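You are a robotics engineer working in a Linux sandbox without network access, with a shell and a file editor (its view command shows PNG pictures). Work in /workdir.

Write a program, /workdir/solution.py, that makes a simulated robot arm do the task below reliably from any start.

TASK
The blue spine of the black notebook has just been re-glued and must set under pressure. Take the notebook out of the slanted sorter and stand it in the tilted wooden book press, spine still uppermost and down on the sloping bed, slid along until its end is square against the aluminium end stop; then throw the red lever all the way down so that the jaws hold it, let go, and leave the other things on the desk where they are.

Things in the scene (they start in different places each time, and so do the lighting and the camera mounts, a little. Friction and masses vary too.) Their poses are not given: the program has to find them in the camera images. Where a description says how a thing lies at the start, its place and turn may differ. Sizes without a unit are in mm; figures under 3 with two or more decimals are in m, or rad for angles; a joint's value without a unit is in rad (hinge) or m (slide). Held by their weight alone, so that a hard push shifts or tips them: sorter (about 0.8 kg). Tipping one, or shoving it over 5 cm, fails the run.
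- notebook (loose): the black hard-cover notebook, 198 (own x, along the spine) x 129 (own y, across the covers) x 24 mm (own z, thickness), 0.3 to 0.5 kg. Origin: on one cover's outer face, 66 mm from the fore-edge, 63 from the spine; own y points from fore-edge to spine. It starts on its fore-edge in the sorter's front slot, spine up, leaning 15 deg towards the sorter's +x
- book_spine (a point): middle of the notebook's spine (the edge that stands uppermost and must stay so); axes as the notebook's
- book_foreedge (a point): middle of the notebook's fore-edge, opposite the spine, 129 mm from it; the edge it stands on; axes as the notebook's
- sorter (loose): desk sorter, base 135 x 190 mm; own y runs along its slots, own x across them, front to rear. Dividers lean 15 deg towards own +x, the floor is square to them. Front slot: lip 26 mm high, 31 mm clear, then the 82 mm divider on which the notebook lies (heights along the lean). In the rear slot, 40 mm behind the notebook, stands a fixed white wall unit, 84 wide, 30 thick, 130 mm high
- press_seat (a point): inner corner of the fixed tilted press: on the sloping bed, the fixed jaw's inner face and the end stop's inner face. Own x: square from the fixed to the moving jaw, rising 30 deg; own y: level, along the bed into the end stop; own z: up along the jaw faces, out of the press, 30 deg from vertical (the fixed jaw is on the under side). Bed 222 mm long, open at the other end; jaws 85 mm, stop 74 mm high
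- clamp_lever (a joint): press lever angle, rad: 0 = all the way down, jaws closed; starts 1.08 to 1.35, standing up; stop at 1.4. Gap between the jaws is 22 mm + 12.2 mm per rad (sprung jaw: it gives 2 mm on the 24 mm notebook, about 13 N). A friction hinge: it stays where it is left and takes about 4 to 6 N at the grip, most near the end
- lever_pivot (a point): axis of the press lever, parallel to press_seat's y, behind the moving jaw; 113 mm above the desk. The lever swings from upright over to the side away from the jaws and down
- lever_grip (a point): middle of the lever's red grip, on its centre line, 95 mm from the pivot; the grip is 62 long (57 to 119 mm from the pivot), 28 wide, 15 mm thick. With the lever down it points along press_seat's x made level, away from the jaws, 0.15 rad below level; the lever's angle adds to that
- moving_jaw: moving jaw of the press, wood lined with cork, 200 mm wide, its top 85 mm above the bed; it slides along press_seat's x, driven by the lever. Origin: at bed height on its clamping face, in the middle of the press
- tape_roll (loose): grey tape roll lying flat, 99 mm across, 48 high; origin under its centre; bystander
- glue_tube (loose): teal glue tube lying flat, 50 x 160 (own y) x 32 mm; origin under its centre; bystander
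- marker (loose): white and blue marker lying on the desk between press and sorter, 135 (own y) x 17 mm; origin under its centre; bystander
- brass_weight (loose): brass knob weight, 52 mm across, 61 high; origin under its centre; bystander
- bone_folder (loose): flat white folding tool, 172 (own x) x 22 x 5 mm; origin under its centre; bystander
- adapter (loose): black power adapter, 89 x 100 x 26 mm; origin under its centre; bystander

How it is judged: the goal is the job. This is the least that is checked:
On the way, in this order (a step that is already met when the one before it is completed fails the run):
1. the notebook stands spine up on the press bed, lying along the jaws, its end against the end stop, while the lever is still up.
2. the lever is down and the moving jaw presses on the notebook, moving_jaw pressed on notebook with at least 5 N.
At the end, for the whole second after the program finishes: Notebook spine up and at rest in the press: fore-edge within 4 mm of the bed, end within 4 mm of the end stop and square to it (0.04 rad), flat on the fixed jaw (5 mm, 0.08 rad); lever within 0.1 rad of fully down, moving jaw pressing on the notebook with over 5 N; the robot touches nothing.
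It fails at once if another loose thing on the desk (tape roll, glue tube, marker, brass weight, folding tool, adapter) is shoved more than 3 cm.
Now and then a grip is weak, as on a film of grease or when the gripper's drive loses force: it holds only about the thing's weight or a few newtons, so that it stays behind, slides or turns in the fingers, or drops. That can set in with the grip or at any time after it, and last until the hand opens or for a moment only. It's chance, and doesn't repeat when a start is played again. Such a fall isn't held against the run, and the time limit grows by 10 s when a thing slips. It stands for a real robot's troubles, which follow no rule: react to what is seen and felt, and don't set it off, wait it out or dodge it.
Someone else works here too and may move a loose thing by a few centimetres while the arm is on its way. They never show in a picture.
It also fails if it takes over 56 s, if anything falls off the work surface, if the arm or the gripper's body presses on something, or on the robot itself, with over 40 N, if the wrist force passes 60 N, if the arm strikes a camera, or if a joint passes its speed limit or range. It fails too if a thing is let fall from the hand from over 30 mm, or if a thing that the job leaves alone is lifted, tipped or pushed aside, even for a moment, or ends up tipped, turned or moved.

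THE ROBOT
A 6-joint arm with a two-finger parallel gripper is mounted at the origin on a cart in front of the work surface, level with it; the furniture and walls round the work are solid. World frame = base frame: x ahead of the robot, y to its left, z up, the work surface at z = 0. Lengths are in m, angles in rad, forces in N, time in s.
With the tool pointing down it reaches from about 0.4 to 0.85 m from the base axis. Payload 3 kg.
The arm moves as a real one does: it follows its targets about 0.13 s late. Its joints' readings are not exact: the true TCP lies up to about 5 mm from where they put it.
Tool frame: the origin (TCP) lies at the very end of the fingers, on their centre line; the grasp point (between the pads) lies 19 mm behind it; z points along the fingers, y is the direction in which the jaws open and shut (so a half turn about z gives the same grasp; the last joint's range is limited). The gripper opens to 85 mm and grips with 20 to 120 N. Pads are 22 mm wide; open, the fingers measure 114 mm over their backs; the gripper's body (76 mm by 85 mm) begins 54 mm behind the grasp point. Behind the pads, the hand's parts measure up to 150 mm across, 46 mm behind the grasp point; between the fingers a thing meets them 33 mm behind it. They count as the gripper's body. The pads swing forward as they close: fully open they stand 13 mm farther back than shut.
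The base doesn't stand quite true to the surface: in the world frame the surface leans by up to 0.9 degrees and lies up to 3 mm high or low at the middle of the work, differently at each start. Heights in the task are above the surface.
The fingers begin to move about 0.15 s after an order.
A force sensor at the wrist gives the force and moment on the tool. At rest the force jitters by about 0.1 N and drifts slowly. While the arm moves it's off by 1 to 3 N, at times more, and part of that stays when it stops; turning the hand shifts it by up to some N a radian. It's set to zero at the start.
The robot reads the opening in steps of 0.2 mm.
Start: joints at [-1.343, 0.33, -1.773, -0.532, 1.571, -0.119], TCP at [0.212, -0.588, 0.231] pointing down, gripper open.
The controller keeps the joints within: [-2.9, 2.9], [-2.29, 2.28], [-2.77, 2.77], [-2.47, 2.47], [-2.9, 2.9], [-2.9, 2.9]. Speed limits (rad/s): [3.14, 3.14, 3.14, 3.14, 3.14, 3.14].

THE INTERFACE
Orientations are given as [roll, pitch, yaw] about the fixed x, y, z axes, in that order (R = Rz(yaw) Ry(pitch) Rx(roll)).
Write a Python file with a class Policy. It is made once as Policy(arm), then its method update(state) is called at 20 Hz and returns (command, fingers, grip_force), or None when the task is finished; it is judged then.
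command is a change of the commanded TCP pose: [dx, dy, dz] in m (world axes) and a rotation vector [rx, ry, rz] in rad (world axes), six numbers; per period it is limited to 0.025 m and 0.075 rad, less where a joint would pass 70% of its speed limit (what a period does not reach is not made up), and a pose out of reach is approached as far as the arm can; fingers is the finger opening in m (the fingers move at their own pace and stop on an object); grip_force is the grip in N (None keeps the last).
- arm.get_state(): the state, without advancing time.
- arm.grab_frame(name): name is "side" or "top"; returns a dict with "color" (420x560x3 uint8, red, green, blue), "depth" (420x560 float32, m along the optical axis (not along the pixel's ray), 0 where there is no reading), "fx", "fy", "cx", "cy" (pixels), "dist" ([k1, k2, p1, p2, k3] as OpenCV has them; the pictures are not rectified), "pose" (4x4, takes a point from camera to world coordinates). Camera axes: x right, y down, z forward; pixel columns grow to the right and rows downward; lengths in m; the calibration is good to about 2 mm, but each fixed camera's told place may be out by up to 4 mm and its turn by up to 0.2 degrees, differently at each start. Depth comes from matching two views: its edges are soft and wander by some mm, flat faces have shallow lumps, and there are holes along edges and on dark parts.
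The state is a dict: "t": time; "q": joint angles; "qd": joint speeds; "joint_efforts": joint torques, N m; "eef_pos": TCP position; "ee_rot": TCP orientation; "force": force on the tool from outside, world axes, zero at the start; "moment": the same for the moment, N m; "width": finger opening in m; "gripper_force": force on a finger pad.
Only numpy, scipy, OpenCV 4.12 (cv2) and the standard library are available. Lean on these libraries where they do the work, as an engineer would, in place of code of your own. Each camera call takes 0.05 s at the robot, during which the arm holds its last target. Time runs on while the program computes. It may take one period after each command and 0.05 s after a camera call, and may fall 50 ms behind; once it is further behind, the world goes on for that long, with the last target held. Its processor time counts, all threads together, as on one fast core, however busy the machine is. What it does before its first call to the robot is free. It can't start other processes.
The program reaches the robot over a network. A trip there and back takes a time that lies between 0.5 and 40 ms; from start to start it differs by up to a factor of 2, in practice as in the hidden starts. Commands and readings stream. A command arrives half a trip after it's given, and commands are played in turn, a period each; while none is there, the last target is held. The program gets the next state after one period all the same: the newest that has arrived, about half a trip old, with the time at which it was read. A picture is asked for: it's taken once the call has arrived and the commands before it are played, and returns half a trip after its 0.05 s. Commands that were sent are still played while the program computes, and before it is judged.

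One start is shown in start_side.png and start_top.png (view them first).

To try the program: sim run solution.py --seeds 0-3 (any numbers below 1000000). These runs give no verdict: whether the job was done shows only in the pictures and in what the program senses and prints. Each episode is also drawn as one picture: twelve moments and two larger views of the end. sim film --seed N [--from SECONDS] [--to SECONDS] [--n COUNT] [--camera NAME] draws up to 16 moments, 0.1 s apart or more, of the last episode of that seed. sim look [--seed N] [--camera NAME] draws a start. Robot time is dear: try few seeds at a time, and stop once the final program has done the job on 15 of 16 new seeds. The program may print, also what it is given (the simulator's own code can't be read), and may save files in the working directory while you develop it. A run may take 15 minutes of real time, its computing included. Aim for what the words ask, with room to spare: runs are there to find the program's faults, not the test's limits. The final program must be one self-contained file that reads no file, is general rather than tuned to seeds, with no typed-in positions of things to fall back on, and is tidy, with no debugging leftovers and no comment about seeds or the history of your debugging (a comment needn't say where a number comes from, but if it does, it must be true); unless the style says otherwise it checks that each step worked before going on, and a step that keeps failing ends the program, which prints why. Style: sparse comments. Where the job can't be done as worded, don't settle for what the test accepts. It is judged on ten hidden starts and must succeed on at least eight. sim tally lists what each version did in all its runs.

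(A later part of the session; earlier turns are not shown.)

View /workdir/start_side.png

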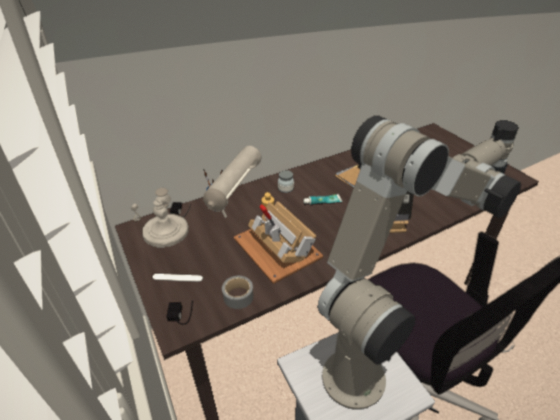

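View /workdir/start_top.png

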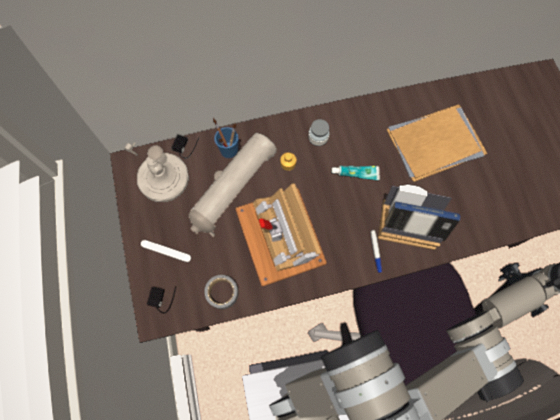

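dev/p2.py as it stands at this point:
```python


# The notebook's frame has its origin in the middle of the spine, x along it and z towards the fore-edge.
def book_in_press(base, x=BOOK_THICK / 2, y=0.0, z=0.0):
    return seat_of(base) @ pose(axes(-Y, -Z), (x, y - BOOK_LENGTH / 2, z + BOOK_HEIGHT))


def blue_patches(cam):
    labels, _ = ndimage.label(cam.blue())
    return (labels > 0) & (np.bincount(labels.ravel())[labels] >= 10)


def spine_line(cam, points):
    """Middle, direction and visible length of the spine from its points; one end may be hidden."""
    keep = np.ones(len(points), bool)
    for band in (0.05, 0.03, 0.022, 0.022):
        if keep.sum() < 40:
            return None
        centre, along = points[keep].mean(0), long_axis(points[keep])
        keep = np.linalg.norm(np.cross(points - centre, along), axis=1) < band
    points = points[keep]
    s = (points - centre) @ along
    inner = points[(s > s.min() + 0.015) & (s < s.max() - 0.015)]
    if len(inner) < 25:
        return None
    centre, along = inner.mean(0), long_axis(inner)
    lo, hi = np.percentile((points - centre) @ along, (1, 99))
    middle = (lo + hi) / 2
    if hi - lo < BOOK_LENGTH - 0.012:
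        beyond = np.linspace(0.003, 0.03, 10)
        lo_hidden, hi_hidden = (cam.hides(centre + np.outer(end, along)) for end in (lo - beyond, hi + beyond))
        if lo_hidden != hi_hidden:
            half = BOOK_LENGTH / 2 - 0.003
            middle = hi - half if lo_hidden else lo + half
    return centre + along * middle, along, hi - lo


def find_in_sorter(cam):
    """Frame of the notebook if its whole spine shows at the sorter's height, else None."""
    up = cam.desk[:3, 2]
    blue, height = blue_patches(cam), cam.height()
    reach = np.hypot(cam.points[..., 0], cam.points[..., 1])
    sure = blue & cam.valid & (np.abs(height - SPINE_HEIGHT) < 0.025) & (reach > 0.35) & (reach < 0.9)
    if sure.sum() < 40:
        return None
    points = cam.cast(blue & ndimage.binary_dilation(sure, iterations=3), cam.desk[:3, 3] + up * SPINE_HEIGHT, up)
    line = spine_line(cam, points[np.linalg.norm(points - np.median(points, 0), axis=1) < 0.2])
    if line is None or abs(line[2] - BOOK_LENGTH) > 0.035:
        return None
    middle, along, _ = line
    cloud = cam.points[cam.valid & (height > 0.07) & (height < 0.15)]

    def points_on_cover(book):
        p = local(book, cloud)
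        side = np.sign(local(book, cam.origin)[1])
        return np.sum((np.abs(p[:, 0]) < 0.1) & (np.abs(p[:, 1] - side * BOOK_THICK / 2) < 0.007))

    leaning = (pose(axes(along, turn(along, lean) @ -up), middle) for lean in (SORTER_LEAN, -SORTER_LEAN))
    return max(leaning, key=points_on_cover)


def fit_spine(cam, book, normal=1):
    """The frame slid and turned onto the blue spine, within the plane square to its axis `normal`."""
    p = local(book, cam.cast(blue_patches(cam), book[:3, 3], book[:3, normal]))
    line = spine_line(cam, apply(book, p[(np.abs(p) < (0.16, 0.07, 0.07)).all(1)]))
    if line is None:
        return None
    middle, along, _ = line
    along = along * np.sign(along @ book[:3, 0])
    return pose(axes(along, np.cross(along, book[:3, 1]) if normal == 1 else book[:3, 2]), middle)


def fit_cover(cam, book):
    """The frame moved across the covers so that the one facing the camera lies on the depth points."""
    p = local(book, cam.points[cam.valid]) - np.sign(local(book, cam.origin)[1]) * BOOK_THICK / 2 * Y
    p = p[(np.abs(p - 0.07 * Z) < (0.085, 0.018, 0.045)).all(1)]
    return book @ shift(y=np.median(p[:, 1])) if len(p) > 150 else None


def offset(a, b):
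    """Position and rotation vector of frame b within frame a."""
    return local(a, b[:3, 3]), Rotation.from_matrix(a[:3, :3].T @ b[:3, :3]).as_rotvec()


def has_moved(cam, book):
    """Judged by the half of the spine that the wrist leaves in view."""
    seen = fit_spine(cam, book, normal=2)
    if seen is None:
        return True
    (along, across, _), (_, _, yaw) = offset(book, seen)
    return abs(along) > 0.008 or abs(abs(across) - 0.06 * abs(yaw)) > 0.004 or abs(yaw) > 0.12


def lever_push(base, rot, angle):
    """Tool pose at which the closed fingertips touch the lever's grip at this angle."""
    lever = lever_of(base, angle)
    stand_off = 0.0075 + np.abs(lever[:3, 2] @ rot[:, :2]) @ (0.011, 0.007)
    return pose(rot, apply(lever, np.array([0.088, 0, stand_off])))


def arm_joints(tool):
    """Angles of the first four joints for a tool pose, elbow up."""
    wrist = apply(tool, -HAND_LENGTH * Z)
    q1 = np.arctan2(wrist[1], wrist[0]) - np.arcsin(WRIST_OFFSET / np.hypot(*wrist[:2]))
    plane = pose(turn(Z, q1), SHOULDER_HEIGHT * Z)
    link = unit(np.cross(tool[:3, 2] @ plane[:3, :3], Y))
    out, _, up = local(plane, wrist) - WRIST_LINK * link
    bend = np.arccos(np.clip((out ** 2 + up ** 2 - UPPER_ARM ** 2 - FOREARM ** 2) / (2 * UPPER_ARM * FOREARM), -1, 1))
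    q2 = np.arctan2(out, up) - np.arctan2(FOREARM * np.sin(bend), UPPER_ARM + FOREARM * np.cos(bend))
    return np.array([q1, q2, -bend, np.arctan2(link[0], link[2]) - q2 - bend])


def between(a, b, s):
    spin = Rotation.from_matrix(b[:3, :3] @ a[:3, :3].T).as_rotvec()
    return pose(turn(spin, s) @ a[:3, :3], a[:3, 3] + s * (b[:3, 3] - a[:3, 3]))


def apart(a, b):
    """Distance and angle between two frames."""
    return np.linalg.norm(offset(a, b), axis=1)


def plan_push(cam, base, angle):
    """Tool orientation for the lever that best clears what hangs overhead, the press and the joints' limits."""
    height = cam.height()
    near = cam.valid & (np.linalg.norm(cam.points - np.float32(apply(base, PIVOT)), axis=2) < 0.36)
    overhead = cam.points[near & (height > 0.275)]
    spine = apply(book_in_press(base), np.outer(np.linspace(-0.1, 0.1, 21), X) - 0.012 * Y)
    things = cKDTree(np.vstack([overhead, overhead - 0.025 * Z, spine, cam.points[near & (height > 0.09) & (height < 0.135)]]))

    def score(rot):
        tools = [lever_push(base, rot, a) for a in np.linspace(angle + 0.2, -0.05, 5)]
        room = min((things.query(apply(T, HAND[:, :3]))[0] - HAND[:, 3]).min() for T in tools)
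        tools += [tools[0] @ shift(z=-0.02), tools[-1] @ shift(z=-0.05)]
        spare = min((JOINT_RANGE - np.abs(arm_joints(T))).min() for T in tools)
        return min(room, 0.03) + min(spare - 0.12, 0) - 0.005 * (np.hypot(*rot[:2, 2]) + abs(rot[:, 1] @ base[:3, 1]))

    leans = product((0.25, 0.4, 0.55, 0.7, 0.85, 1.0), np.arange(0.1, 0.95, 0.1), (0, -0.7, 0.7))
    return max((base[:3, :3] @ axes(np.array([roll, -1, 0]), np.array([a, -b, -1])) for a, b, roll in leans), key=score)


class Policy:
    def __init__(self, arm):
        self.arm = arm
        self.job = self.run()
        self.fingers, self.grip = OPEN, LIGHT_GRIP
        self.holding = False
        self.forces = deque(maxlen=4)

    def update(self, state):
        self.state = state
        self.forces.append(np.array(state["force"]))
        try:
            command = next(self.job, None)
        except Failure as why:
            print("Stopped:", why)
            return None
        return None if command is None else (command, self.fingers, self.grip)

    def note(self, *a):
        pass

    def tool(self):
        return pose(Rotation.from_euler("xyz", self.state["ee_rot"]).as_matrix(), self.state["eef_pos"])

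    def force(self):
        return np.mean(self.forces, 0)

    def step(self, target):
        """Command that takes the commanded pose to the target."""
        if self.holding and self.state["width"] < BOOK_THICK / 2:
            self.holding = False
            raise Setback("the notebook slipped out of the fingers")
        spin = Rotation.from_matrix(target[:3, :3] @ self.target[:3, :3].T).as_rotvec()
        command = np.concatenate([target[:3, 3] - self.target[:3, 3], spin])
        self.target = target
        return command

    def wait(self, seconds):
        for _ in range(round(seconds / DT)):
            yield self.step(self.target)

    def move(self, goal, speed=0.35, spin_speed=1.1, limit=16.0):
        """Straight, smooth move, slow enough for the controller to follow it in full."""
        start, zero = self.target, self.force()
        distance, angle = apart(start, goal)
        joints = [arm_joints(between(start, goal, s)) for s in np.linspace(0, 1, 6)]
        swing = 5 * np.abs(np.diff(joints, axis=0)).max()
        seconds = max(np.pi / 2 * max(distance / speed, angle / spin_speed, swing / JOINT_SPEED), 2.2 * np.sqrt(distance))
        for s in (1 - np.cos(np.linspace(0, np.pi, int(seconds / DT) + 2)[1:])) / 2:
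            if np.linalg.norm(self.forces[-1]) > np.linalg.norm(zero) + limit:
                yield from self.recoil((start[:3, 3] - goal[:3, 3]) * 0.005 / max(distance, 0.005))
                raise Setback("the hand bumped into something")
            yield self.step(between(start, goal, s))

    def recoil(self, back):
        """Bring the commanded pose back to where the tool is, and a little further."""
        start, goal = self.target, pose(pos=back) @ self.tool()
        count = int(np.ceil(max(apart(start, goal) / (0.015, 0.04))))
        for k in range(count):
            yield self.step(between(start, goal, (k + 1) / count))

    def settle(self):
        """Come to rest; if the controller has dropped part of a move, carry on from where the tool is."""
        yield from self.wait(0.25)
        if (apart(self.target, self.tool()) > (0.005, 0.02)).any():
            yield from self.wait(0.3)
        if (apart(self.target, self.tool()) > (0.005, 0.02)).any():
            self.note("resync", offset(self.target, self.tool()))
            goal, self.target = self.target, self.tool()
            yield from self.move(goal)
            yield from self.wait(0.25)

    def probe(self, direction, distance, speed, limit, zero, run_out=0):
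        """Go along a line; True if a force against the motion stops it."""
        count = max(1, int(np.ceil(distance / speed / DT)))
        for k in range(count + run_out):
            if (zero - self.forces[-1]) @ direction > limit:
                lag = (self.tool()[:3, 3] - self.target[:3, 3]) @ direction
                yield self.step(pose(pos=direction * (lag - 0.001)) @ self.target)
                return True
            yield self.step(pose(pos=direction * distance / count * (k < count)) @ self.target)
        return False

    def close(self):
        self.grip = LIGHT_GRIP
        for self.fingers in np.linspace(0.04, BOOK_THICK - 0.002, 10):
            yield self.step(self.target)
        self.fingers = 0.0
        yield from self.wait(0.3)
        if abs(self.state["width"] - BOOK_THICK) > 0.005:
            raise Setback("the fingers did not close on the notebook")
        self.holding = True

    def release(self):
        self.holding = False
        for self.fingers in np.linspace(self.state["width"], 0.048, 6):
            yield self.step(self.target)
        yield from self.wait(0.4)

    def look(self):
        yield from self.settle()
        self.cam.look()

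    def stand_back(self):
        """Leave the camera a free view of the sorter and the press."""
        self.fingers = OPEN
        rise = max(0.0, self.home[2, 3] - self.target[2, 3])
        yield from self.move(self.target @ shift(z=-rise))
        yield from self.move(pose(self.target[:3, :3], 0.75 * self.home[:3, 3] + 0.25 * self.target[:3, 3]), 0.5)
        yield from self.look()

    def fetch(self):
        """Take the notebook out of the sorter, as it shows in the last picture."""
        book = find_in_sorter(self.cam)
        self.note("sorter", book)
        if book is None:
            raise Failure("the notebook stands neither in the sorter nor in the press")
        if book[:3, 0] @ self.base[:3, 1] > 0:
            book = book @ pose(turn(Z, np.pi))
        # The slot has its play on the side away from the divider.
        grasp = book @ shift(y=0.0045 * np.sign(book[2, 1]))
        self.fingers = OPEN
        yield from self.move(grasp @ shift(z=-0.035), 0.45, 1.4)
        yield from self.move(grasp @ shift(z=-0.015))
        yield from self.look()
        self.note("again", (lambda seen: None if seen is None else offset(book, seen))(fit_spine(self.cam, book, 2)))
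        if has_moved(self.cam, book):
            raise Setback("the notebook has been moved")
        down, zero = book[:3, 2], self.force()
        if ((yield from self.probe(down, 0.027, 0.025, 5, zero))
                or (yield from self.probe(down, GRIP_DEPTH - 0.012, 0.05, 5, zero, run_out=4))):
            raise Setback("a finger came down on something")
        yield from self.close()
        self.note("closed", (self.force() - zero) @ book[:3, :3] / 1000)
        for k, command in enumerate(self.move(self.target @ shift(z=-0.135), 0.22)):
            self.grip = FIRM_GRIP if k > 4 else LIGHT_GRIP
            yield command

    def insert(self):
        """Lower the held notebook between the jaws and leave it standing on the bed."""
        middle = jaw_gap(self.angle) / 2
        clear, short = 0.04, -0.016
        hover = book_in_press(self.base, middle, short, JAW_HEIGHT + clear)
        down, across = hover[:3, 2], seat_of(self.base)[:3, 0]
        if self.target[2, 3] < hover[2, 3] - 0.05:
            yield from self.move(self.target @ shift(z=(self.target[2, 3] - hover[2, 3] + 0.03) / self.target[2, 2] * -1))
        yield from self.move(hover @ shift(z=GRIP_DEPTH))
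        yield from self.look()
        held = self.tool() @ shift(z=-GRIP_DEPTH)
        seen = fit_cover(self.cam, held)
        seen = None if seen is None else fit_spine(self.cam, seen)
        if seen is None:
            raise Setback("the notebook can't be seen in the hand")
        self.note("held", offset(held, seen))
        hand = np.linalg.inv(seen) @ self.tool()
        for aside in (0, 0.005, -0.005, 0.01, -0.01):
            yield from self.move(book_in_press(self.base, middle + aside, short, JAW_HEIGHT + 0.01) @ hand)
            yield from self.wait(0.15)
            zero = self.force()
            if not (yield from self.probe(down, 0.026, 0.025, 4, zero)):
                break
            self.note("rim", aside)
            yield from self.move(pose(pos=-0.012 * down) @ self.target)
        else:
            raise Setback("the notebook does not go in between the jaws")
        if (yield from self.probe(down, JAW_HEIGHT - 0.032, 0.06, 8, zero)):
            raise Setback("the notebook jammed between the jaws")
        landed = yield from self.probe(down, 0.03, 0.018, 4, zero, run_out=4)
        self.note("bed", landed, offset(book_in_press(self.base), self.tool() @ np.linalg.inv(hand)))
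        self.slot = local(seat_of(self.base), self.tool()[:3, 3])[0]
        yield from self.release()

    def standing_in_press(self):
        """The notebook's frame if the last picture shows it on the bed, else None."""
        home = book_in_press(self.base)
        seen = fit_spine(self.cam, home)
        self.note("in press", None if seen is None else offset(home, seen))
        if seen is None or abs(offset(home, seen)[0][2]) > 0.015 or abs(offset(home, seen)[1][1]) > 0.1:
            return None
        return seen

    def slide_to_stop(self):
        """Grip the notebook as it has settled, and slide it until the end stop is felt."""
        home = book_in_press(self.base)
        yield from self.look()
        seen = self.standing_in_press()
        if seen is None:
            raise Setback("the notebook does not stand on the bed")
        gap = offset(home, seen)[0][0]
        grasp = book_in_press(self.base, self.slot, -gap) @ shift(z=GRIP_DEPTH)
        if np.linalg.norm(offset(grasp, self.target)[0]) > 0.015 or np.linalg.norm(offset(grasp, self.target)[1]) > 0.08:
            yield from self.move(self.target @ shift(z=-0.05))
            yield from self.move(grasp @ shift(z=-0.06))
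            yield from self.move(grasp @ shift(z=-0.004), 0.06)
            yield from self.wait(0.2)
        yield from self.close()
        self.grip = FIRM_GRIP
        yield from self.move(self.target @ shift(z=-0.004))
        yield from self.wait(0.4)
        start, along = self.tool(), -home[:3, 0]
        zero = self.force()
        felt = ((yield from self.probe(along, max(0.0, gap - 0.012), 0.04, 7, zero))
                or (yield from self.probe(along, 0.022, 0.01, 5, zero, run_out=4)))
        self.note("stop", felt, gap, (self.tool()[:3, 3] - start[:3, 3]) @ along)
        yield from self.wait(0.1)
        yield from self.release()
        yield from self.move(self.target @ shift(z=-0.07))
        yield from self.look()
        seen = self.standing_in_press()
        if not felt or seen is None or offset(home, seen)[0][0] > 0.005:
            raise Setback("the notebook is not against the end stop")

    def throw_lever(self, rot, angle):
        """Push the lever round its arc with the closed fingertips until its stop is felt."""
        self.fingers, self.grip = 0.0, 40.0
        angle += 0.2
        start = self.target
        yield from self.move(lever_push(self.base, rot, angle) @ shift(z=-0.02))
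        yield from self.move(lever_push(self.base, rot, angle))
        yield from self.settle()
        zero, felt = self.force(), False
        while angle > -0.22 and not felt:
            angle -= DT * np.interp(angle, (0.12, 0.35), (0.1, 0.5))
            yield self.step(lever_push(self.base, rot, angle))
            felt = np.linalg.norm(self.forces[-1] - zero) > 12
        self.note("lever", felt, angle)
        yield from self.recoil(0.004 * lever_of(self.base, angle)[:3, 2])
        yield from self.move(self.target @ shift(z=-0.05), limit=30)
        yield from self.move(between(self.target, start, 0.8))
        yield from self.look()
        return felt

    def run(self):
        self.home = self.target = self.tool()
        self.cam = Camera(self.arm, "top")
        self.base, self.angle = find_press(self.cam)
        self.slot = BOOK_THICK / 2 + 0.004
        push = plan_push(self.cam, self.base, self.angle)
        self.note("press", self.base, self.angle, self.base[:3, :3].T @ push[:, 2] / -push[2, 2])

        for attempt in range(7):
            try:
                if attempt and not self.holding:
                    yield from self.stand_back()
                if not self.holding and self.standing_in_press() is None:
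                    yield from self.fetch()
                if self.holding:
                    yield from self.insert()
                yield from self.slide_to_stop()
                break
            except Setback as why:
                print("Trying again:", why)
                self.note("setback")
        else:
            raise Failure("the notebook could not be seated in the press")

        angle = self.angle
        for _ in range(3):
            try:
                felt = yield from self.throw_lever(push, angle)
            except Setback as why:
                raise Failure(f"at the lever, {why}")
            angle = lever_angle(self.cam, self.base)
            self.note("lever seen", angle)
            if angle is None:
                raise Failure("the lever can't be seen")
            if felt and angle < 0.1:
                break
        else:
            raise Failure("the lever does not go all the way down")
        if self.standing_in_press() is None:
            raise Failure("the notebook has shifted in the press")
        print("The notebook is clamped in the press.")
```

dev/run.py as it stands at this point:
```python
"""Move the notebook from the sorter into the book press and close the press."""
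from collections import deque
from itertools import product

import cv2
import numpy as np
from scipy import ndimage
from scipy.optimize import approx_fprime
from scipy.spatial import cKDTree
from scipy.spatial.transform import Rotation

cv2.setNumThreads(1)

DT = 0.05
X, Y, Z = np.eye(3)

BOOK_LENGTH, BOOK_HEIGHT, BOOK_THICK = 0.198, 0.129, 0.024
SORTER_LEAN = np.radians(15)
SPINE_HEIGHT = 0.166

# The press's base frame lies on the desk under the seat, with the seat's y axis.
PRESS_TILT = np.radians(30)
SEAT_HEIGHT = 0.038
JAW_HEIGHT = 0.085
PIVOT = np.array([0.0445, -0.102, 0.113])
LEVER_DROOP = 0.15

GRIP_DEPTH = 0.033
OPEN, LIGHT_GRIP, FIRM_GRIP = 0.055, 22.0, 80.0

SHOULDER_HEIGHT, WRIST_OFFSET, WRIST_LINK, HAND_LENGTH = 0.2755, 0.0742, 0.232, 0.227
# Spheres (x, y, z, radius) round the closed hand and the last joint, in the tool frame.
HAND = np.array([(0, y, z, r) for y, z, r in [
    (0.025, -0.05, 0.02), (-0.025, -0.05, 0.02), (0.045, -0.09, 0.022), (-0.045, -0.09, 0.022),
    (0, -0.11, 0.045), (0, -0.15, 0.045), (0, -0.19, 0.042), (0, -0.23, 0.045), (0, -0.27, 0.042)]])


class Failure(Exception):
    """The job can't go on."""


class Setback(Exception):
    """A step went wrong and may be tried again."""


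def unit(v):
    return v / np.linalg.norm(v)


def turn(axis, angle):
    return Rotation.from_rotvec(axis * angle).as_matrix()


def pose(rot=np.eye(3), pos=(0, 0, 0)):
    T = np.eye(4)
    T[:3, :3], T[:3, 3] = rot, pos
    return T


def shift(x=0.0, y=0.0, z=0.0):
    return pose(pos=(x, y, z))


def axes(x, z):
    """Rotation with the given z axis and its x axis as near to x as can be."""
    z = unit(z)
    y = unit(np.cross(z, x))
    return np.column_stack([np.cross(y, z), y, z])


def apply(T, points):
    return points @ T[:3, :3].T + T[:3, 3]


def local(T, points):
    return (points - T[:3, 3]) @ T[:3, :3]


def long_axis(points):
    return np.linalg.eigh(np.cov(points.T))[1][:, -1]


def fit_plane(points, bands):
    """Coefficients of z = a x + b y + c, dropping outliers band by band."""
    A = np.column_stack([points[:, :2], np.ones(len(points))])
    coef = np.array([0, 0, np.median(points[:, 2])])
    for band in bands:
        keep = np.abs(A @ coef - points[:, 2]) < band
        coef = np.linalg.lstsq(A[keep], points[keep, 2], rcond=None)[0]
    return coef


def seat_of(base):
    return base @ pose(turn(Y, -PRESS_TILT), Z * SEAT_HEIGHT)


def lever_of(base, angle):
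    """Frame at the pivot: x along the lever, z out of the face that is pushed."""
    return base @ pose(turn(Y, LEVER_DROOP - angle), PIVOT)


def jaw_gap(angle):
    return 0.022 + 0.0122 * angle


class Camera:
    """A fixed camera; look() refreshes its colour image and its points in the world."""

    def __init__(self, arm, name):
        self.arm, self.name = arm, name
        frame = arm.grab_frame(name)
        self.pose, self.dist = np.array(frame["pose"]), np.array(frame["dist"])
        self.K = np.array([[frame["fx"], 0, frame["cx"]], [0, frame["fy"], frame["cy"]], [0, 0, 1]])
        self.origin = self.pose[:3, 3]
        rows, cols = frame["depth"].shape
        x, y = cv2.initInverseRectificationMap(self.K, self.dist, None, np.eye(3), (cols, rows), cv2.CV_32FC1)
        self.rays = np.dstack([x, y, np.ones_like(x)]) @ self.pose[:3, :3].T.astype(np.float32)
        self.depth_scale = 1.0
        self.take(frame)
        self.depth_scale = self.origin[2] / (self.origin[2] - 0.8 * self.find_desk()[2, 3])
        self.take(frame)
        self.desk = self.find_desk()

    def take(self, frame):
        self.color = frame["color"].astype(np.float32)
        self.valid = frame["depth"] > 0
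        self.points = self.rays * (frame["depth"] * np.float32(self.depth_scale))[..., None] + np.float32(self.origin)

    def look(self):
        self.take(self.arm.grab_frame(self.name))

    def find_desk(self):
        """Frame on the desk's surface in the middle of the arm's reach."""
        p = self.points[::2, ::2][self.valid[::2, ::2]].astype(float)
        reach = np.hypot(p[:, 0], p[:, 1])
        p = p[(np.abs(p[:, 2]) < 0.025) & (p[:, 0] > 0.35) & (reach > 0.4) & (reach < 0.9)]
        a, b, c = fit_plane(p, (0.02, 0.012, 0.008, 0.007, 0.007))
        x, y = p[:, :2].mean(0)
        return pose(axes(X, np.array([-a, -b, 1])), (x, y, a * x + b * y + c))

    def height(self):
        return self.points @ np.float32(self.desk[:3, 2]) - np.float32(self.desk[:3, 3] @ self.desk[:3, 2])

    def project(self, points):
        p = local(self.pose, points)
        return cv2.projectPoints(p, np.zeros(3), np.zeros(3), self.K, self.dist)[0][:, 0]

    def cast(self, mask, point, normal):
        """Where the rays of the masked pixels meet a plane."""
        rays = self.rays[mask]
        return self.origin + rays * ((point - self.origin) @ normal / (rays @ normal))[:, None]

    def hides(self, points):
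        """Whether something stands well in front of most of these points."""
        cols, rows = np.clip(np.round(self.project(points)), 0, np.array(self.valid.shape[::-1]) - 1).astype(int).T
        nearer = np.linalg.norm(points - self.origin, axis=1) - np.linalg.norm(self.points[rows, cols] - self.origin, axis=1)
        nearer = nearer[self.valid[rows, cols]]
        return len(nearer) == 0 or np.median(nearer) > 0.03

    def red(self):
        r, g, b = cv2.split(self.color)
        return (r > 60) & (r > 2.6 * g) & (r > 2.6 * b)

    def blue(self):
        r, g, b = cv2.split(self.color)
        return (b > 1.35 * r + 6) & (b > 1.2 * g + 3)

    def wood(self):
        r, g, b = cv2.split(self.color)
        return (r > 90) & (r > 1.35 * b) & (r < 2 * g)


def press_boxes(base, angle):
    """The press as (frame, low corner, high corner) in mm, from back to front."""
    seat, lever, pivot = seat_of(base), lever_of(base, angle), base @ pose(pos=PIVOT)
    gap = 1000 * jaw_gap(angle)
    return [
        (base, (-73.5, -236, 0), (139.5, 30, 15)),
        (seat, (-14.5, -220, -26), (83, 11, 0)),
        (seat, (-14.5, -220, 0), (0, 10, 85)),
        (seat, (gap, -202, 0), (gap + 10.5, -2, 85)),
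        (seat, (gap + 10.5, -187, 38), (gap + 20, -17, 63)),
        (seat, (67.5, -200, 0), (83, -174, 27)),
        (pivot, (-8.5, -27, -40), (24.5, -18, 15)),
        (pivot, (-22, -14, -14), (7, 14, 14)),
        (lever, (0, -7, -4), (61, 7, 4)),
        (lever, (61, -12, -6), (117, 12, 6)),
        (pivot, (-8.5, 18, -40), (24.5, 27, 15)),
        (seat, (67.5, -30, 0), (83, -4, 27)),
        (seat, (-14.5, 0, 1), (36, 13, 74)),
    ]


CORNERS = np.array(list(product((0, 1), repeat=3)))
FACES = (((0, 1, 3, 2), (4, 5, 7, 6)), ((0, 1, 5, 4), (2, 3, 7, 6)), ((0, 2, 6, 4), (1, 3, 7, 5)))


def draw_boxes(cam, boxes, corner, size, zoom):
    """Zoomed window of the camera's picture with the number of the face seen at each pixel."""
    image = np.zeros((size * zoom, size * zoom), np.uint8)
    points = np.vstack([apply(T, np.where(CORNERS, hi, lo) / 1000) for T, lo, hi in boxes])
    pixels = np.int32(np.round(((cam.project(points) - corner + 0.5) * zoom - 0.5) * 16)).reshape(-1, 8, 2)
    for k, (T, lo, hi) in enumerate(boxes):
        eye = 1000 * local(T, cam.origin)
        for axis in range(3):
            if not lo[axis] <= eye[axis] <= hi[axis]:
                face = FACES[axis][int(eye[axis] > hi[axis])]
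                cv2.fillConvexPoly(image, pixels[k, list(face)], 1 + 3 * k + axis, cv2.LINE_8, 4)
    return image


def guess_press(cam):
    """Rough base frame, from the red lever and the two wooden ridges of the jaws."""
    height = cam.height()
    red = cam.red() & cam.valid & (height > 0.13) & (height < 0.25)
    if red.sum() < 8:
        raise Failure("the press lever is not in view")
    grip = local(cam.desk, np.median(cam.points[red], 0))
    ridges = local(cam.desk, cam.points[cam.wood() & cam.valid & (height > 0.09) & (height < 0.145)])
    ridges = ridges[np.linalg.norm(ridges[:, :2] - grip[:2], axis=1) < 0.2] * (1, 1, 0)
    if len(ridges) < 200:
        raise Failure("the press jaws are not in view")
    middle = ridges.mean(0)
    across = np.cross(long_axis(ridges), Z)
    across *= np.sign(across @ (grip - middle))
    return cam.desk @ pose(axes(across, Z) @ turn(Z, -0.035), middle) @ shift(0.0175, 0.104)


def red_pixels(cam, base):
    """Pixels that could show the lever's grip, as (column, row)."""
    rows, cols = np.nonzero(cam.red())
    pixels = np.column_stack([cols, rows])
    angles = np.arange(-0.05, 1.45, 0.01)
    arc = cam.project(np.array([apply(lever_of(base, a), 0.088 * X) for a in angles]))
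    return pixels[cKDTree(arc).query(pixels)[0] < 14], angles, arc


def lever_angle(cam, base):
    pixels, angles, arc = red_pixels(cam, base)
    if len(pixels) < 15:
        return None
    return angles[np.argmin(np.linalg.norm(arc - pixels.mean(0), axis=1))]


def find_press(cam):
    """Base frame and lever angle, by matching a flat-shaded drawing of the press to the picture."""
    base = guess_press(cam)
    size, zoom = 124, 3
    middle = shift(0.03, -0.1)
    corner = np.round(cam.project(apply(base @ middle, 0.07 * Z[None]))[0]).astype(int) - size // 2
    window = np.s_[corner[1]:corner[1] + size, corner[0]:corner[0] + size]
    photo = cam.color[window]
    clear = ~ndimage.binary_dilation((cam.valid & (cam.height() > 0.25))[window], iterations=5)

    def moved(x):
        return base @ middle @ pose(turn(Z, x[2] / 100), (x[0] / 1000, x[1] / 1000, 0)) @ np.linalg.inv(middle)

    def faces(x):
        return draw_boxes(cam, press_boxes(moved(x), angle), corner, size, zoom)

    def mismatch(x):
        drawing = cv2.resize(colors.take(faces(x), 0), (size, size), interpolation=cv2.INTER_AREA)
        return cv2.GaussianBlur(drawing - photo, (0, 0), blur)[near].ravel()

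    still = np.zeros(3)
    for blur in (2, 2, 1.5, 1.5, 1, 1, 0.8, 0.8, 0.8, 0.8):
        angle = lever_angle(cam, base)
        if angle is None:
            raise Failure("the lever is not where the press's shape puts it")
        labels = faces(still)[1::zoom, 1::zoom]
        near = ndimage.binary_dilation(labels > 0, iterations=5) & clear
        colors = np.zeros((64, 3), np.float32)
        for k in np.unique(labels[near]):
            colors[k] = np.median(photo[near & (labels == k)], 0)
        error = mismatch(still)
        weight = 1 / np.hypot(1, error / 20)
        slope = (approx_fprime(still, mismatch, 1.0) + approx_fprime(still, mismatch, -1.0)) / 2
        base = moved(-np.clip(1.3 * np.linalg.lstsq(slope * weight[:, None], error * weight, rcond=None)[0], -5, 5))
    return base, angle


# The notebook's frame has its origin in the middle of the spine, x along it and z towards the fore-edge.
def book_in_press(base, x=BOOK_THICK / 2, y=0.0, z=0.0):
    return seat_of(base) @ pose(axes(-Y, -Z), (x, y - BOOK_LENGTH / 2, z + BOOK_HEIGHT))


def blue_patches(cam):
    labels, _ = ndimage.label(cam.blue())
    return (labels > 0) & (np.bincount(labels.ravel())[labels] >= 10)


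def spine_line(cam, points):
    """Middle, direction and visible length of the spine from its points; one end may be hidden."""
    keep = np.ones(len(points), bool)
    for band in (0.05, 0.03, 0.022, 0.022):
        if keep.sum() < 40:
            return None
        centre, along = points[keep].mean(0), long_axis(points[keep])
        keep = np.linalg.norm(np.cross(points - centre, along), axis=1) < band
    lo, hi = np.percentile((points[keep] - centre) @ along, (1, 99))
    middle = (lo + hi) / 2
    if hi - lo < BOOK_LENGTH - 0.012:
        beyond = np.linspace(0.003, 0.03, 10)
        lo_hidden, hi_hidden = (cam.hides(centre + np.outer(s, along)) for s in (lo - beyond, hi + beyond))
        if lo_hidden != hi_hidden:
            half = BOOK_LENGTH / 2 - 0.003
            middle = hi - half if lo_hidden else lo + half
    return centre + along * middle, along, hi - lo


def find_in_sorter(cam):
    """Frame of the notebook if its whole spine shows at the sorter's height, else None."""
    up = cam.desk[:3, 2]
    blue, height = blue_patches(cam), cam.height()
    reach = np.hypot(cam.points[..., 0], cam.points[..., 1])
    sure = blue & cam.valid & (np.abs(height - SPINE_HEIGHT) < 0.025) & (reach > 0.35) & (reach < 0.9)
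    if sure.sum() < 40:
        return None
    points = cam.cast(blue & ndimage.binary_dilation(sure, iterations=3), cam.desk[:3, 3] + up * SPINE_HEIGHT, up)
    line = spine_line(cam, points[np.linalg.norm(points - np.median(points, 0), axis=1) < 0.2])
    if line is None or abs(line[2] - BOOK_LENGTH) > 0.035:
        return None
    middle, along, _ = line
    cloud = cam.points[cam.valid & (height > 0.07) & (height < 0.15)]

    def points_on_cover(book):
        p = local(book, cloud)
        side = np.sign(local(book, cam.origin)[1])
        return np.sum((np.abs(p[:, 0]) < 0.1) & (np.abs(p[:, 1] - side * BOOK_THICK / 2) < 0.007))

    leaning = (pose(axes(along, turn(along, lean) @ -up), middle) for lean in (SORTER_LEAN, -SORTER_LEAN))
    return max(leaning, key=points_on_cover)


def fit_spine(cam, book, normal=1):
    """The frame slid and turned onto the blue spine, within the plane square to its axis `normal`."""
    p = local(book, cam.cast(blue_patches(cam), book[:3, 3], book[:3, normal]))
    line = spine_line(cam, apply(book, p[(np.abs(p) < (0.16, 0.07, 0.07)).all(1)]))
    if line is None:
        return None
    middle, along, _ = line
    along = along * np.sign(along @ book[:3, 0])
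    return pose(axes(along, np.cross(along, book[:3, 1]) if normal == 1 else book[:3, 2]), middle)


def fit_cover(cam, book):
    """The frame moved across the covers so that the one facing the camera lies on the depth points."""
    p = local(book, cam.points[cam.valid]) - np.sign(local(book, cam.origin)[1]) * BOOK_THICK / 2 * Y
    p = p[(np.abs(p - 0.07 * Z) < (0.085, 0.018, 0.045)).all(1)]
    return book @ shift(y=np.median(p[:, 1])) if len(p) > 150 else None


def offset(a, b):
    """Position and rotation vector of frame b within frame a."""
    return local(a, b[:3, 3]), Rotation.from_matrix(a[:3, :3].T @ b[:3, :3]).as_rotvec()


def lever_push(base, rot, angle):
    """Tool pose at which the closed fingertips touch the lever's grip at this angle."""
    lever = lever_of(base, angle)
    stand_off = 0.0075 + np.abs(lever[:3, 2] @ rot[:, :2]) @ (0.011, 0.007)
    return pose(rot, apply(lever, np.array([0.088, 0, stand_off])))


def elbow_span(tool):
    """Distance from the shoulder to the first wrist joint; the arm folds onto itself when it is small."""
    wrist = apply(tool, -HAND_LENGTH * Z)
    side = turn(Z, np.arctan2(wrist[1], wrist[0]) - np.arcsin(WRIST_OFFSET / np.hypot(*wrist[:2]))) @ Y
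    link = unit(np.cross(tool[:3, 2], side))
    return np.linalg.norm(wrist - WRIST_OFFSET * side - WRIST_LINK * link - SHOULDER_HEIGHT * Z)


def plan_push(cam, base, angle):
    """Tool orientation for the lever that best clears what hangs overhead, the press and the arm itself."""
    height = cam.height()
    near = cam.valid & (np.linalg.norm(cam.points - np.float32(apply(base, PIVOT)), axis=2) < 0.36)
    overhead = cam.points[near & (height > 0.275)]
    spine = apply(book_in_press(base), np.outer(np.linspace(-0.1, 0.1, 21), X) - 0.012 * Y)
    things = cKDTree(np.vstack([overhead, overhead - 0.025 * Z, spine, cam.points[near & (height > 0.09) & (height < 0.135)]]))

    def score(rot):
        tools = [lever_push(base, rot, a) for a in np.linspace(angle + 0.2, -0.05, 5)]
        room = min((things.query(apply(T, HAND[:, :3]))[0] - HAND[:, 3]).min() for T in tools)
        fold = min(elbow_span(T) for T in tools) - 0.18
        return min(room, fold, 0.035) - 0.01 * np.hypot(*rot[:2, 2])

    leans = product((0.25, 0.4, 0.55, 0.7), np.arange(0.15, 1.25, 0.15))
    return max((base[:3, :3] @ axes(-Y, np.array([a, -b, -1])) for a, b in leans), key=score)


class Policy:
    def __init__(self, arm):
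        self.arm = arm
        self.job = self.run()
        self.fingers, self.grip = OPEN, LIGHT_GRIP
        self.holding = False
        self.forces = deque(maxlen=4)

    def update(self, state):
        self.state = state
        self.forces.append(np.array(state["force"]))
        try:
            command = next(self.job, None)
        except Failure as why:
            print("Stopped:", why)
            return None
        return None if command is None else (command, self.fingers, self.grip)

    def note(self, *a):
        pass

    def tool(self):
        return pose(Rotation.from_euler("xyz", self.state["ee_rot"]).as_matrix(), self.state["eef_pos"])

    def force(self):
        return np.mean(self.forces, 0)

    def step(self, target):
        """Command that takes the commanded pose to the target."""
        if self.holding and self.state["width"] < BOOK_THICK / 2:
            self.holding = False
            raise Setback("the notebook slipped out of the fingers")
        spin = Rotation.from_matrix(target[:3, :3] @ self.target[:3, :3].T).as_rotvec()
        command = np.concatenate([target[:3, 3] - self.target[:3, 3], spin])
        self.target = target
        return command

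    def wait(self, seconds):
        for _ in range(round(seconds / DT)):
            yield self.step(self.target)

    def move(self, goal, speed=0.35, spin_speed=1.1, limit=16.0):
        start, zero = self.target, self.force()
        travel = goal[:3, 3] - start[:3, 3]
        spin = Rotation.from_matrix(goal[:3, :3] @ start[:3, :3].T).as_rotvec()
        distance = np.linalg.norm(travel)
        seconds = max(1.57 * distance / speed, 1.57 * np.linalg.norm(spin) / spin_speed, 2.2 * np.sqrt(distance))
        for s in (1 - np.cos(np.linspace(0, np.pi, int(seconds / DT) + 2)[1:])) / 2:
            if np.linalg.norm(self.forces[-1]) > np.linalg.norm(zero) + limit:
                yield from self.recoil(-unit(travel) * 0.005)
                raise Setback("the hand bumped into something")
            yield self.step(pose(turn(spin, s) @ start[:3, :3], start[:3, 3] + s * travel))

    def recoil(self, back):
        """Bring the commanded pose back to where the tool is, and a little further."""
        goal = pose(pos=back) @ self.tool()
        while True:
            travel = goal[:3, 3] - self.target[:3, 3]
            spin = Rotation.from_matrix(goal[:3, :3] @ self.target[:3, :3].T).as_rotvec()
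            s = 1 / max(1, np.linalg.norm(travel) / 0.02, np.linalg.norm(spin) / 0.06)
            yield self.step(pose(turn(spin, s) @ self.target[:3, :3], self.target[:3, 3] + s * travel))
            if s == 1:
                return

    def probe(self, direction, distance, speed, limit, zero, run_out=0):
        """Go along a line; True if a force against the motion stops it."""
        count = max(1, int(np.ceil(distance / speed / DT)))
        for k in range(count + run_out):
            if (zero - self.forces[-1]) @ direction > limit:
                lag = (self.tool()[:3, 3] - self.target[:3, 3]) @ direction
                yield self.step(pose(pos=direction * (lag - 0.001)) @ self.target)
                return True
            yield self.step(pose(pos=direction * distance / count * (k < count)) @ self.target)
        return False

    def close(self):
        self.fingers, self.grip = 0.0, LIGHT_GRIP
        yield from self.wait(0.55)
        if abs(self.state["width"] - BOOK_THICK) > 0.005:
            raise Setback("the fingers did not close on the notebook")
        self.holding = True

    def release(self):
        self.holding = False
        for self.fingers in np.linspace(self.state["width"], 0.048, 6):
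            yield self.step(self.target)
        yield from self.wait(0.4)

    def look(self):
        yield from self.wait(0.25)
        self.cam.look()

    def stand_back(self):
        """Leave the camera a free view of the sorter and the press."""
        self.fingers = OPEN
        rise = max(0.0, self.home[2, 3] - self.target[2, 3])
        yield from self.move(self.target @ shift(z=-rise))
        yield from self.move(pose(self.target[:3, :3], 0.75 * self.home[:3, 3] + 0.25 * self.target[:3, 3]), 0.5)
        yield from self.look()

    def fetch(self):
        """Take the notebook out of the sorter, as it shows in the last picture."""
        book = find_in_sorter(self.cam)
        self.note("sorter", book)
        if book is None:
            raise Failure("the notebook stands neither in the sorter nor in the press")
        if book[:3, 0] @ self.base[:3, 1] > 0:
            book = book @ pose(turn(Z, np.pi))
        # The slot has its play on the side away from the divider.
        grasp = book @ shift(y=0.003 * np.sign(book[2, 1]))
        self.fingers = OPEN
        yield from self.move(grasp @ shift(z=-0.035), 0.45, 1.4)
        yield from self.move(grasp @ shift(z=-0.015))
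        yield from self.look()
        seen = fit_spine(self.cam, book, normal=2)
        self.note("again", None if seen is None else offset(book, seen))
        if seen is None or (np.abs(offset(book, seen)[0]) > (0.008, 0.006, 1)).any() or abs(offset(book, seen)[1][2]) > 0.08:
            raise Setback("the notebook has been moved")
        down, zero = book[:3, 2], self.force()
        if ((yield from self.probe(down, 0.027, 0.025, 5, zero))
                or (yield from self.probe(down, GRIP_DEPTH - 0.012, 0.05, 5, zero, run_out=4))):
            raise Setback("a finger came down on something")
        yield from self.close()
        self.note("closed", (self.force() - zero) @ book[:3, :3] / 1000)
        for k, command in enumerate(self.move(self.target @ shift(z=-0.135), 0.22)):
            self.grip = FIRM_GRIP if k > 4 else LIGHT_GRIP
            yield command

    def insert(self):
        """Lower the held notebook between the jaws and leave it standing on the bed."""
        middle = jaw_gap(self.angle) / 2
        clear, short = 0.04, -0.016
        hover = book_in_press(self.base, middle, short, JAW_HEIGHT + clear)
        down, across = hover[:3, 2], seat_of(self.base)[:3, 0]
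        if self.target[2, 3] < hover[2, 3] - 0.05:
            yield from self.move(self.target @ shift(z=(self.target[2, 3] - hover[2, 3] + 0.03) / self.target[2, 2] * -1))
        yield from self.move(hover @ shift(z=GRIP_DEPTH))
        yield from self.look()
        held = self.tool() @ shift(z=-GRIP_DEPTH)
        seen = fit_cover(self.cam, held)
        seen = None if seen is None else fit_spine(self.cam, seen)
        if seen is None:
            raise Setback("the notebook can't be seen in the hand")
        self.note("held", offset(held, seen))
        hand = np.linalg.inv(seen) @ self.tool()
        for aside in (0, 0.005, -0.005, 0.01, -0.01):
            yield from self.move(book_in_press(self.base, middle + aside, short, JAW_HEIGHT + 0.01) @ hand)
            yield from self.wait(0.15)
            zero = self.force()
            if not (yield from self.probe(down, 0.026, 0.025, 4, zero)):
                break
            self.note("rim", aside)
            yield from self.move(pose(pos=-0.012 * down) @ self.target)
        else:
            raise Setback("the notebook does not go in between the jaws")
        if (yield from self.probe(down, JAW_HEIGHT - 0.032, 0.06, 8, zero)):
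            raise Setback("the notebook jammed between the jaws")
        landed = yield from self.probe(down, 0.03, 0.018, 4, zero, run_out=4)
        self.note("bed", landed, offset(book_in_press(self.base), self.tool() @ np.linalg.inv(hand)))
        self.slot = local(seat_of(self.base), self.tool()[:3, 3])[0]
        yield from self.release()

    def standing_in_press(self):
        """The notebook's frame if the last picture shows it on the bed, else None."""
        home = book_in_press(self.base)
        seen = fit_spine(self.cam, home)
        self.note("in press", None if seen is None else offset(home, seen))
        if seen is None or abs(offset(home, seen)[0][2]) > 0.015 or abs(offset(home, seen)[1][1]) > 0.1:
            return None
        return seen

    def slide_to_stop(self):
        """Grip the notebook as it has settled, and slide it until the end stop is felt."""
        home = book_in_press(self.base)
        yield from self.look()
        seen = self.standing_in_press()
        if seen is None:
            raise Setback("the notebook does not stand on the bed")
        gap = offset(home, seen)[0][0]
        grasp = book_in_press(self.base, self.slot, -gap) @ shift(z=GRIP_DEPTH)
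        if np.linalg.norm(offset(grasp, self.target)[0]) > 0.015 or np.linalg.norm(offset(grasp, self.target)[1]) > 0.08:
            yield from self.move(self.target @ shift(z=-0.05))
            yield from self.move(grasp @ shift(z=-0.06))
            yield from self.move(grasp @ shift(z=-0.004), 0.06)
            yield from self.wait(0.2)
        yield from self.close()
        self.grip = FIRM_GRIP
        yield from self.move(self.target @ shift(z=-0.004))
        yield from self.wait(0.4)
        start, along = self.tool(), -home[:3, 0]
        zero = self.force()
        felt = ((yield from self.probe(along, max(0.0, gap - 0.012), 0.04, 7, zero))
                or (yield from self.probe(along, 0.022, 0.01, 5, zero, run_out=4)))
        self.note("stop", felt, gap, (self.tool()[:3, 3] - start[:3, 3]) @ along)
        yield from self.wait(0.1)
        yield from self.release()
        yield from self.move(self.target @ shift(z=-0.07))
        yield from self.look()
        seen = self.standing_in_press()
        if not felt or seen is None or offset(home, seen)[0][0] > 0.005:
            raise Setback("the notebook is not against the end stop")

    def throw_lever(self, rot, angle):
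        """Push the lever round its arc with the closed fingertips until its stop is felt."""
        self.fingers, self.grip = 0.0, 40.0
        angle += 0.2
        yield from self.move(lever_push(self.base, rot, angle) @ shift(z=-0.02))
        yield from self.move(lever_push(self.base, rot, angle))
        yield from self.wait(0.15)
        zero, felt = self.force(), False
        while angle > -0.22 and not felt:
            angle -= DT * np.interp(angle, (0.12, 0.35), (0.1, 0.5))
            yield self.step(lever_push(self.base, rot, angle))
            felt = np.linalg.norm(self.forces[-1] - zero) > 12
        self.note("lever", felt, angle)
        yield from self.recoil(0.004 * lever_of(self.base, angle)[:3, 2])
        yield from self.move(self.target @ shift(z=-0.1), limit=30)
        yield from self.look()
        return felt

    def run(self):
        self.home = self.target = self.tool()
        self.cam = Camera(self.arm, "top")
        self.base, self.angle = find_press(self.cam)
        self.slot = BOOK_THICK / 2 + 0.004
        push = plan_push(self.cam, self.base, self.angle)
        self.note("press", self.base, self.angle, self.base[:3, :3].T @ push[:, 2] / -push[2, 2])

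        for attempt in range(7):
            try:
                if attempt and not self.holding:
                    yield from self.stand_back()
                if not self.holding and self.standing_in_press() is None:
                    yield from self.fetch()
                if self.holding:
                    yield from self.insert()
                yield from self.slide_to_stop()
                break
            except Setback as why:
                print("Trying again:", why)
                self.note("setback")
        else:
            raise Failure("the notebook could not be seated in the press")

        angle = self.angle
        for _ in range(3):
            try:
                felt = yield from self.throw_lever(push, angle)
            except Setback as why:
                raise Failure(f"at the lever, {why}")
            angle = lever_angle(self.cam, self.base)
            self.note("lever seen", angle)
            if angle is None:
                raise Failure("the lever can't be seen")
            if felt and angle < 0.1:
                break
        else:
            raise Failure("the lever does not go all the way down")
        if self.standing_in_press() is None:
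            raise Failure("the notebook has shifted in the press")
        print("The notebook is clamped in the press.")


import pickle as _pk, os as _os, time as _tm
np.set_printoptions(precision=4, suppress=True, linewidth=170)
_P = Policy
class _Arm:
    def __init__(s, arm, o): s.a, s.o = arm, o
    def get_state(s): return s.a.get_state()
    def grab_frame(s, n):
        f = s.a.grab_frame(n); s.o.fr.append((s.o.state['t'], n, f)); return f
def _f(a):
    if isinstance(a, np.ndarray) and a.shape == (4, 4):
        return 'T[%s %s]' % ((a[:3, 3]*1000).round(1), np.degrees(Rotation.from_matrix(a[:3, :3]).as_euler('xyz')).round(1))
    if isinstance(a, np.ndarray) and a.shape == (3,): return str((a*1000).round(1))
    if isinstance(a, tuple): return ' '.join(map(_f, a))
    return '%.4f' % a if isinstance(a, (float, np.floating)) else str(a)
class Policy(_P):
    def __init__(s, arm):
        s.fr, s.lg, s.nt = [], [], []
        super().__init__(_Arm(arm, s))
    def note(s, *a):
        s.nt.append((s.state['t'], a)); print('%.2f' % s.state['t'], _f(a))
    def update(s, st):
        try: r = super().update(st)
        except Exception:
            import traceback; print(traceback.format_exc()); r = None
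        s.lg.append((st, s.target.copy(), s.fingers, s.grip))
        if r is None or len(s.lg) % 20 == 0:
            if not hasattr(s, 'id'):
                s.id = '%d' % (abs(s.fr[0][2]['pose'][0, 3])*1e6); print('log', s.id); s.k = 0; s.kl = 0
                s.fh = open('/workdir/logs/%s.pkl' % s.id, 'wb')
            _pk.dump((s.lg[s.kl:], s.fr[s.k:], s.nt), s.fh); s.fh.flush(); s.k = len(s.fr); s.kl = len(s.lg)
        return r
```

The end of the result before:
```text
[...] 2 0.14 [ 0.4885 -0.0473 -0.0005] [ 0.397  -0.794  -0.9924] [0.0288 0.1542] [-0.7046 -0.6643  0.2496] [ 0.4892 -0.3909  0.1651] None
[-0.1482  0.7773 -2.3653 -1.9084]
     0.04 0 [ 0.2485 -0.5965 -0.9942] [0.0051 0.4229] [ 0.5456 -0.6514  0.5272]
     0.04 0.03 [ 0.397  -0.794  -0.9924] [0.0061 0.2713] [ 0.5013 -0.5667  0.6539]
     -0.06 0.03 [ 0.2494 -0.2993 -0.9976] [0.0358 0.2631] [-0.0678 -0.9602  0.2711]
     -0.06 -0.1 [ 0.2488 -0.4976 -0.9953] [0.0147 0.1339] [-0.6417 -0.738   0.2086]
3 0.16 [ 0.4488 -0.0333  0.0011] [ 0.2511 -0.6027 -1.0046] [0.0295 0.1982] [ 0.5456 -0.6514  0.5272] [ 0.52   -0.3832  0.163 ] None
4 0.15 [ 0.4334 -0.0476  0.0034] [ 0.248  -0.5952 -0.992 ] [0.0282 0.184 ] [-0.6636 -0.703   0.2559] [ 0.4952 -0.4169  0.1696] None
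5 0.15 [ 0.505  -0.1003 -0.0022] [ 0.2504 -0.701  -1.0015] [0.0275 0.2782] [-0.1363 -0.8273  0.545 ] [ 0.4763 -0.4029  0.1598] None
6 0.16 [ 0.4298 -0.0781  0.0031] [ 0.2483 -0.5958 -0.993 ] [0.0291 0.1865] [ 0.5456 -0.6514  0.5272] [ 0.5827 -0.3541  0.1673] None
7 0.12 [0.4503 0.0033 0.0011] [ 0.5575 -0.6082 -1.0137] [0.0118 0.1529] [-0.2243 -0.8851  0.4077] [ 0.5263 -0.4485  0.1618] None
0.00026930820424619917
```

```bash
cd /workdir; python3 - <<'E'
s=open('dev/p2.py').read()
s=s.replace(", (0, -0.7, 0.7))",")").replace("axes(np.array([roll, -1, 0]), np.array([a, -b, -1])) for a, b, roll in leans","axes(-Y, np.array([a, -b, -1])) for a, b in leans")
s=s.replace("(np.hypot(*rot[:2, 2]) + abs(rot[:, 1] @ base[:3, 1]))","np.hypot(*rot[:2, 2])")
open('dev/p2.py','w').write(s)
E
cat > dev/go.sh <<'E'
cd /workdir; cat dev/p1.py dev/p2.py dev/wrap.py > dev/run.py; sim run dev/run.py --seeds $1 | grep -v -e '^  printed' -e drawn -e 'in press None' | sed 's/peaks (.*limit)//'
E
bash dev/go.sh 2,5,6,7,8,9
```

```text
seed 2: ran (29.21 s, 0.26 s of it while the program computed)
  : {'wrist_N': 15.09, 'joint_speed': 0.52}
    0.00 press T[[448.8 -33.3   1.1] [-0.1 -0.7 84.1]] 1.3800 [  402.6  -603.9 -1006.5]
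    0.00 sorter T[[ 520.  -383.2  163. ] [ 164.5    0.6 -147. ]]
    log 175222
    2.98 again [ 1.4 -1.9  0. ] [-0.   0.  39.3]
    5.60 closed [-0.3  1.7 -1.3]
    8.05 held [5.8 0.1 0.1] [ 0.   3.7 -0. ]
    12.03 bed True [16.4 -7.2  4.5] [-1.1  3.2 -0.1]
    12.97 in press [14.4  0.  -0.4] [-0.  14.4  0. ]
    16.00 stop True 0.0144 0.0147
    17.65 in press [-0.3  0.  -2.3] [-0.   5.5  0. ]
    25.43 lever True -0.1055
    27.82 lever seen -0.0400
    27.82 in press [-0.6  0.  -2.3] [-0.  13.1  0. ]
    The notebook is clamped in the press.
seed 5: ran (29.21 s, 0.31 s of it while the program computed)
  : {'wrist_N': 14.08, 'joint_speed': 0.53}
    0.00 press T[[ 505.  -100.3   -2.2] [ 0.2 -0.8 82.3]] 1.3200 [  250.4  -701.  -1001.5]
    0.00 sorter T[[ 476.3 -402.9  159.8] [ 164.4    0.5 -135.8]]
    log 170368
    3.27 again [ 1.6  0.4 -0. ] [-0.  -0.   1.2]
    5.88 closed [0.1 0.9 1.8]
    8.48 held [5.1 4.1 0.4] [ 0.  12.3 -0. ]
    12.60 bed True [16.3 -6.8  7.4] [-0.8  2.7 -0.1]
    13.55 in press [13.1  0.   2.1] [ 0.  17.3 -0. ]
    16.52 stop True 0.0131 0.0136
    18.17 in press [ 0.7 -0.   2.7] [-0.  6. -0.]
    25.48 lever True -0.0676
    27.83 lever seen -0.0100
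    27.83 in press [1.2 0.  2.3] [-0.   9.3 -0. ]
    The notebook is clamped in the press.
seed 6: ran (29.14 s, 0.29 s of it while the program computed)
  : {'wrist_N': 15.72, 'joint_speed': 0.52}
    0.00 press T[[429.8 -78.1   3.1] [ 0.6  0.1 77.6]] 1.2900 [ 248.3 -595.8 -993. ]
    0.00 sorter T[[ 582.7 -354.1  167.3] [ 164.7   -0.5 -151.1]]
    log 193673
    2.96 again [ 1.6 -3.5  0. ] [-0.   0.  66.3]
    5.58 closed [ 0.4 -0.5 -0.6]
    7.93 held [-26.8   2.4  -0.2] [ 0.  27.7  0. ]
    11.86 bed True [16.5 -6.9  3.2] [-0.8  2.5 -0.6]
    12.81 in press [47.1  0.   0.2] [-0.  14.5  0. ]
    16.53 stop True 0.0471 0.0468
    18.18 in press [0.4 0.  1.5] [-0.  -3.9  0. ]
    25.36 lever True -0.0585
    27.76 lever seen 0.0400
    27.76 in press [0.4 0.  0.8] [-0.  10.2  0. ]
    The notebook is clamped in the press.
seed 7: ran (29.55 s, 0.26 s of it while the program computed)
  : {'wrist_N': 18.59, 'joint_speed': 0.52}
    0.00 press T[[450.3   3.3   1.1] [-0.5 -0.9 82.2]] 1.1700 [  557.5  -608.2 -1013.7]
    0.00 sorter T[[ 526.3 -448.5  161.8] [ 165.1    1.  -121.8]]
    log 186583
    3.48 again [ 1.7 -2.8  0. ] [-0.   0.  50.7]
    6.11 closed [-0.   0.7 -5. ]
    9.06 held [ 5.6 -1.1 -2.8] [-0.  9.  0.]
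    12.79 bed True [16.6 -5.9 -1.1] [-0.8  3.7 -0.1]
    13.74 in press [15.6 -0.  -2. ] [ 0.   4.2 -0. ]
    16.93 stop True 0.0156 0.0175
    18.57 in press [ 0.1 -0.   1.9] [-0.   9.8 -0. ]
    25.76 lever True -0.0826
    28.16 lever seen -0.0100
    28.16 in press [-0.1 -0.   1.4] [ 0. 11.  0.]
    The notebook is clamped in the press.
seed 8: ran (29.49 s, 0.28 s of it while the program computed)
  : {'wrist_N': 15.99, 'joint_speed': 0.5}
    0.00 press T[[465.8 -86.9   0.8] [ 0.4 -0.  98.2]] 1.1500 [ 248.9 -696.9 -995.6]
    0.00 sorter T[[ 489.8 -436.6  166.7] [ 164.8   -0.3 -145. ]]
    log 176166
    3.05 again [ 0.9 -3.2  0. ] [ 0.  -0.  59.7]
    5.67 closed [ 0.1  0.1 -0.3]
    8.32 held [7.2 5.7 0.8] [0.  7.7 0. ]
    12.50 bed True [16.6 -5.7  7.5] [-2.2  3.7 -0.9]
    13.45 in press [12.9  0.   2.3] [ 0.  11.7  0. ]
    16.32 stop True 0.0129 0.0126
    17.98 in press [1.6 0.  2.2] [-0.   9.2  0. ]
    25.40 lever True -0.0766
    28.10 lever seen -0.0200
    28.10 in press [1.2 0.  2.2] [-0.   7.1  0. ]
    The notebook is clamped in the press.
seed 9: ran (29.4 s, 0.26 s of it while the program computed)
  : {'wrist_N': 17.73, 'joint_speed': 0.53}
    0.00 press T[[485.5 -89.9   1.3] [ 0.4  0.3 85.6]] 1.3400 [ 248.7 -596.8 -994.7]
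    0.00 sorter T[[ 529.6 -373.   168.4] [ 164.9   -0.5 -132. ]]
    log 180434
    3.27 again [ 0.1 -3.3 -0. ] [ 0.  -0.  60.8]
    5.90 closed [ -0.1  -7.6 -11.4]
    8.55 held [6.3 1.5 2.1] [-0.  16.6 -0. ]
    12.63 bed True [16.4 -7.2  6.5] [-0.9  2.3 -0.5]
    13.58 in press [14.  -0.   1.6] [-0.  18.5  0. ]
    16.57 stop True 0.0140 0.0143
    18.22 in press [ 0.4 -0.   2. ] [-0. 16.  0.]
    25.75 lever True -0.0935
    28.00 lever seen 0.0200
    28.00 in press [ 1.4 -0.   1.8] [-0.  22.6  0. ]
    The notebook is clamped in the press.
6 run
```

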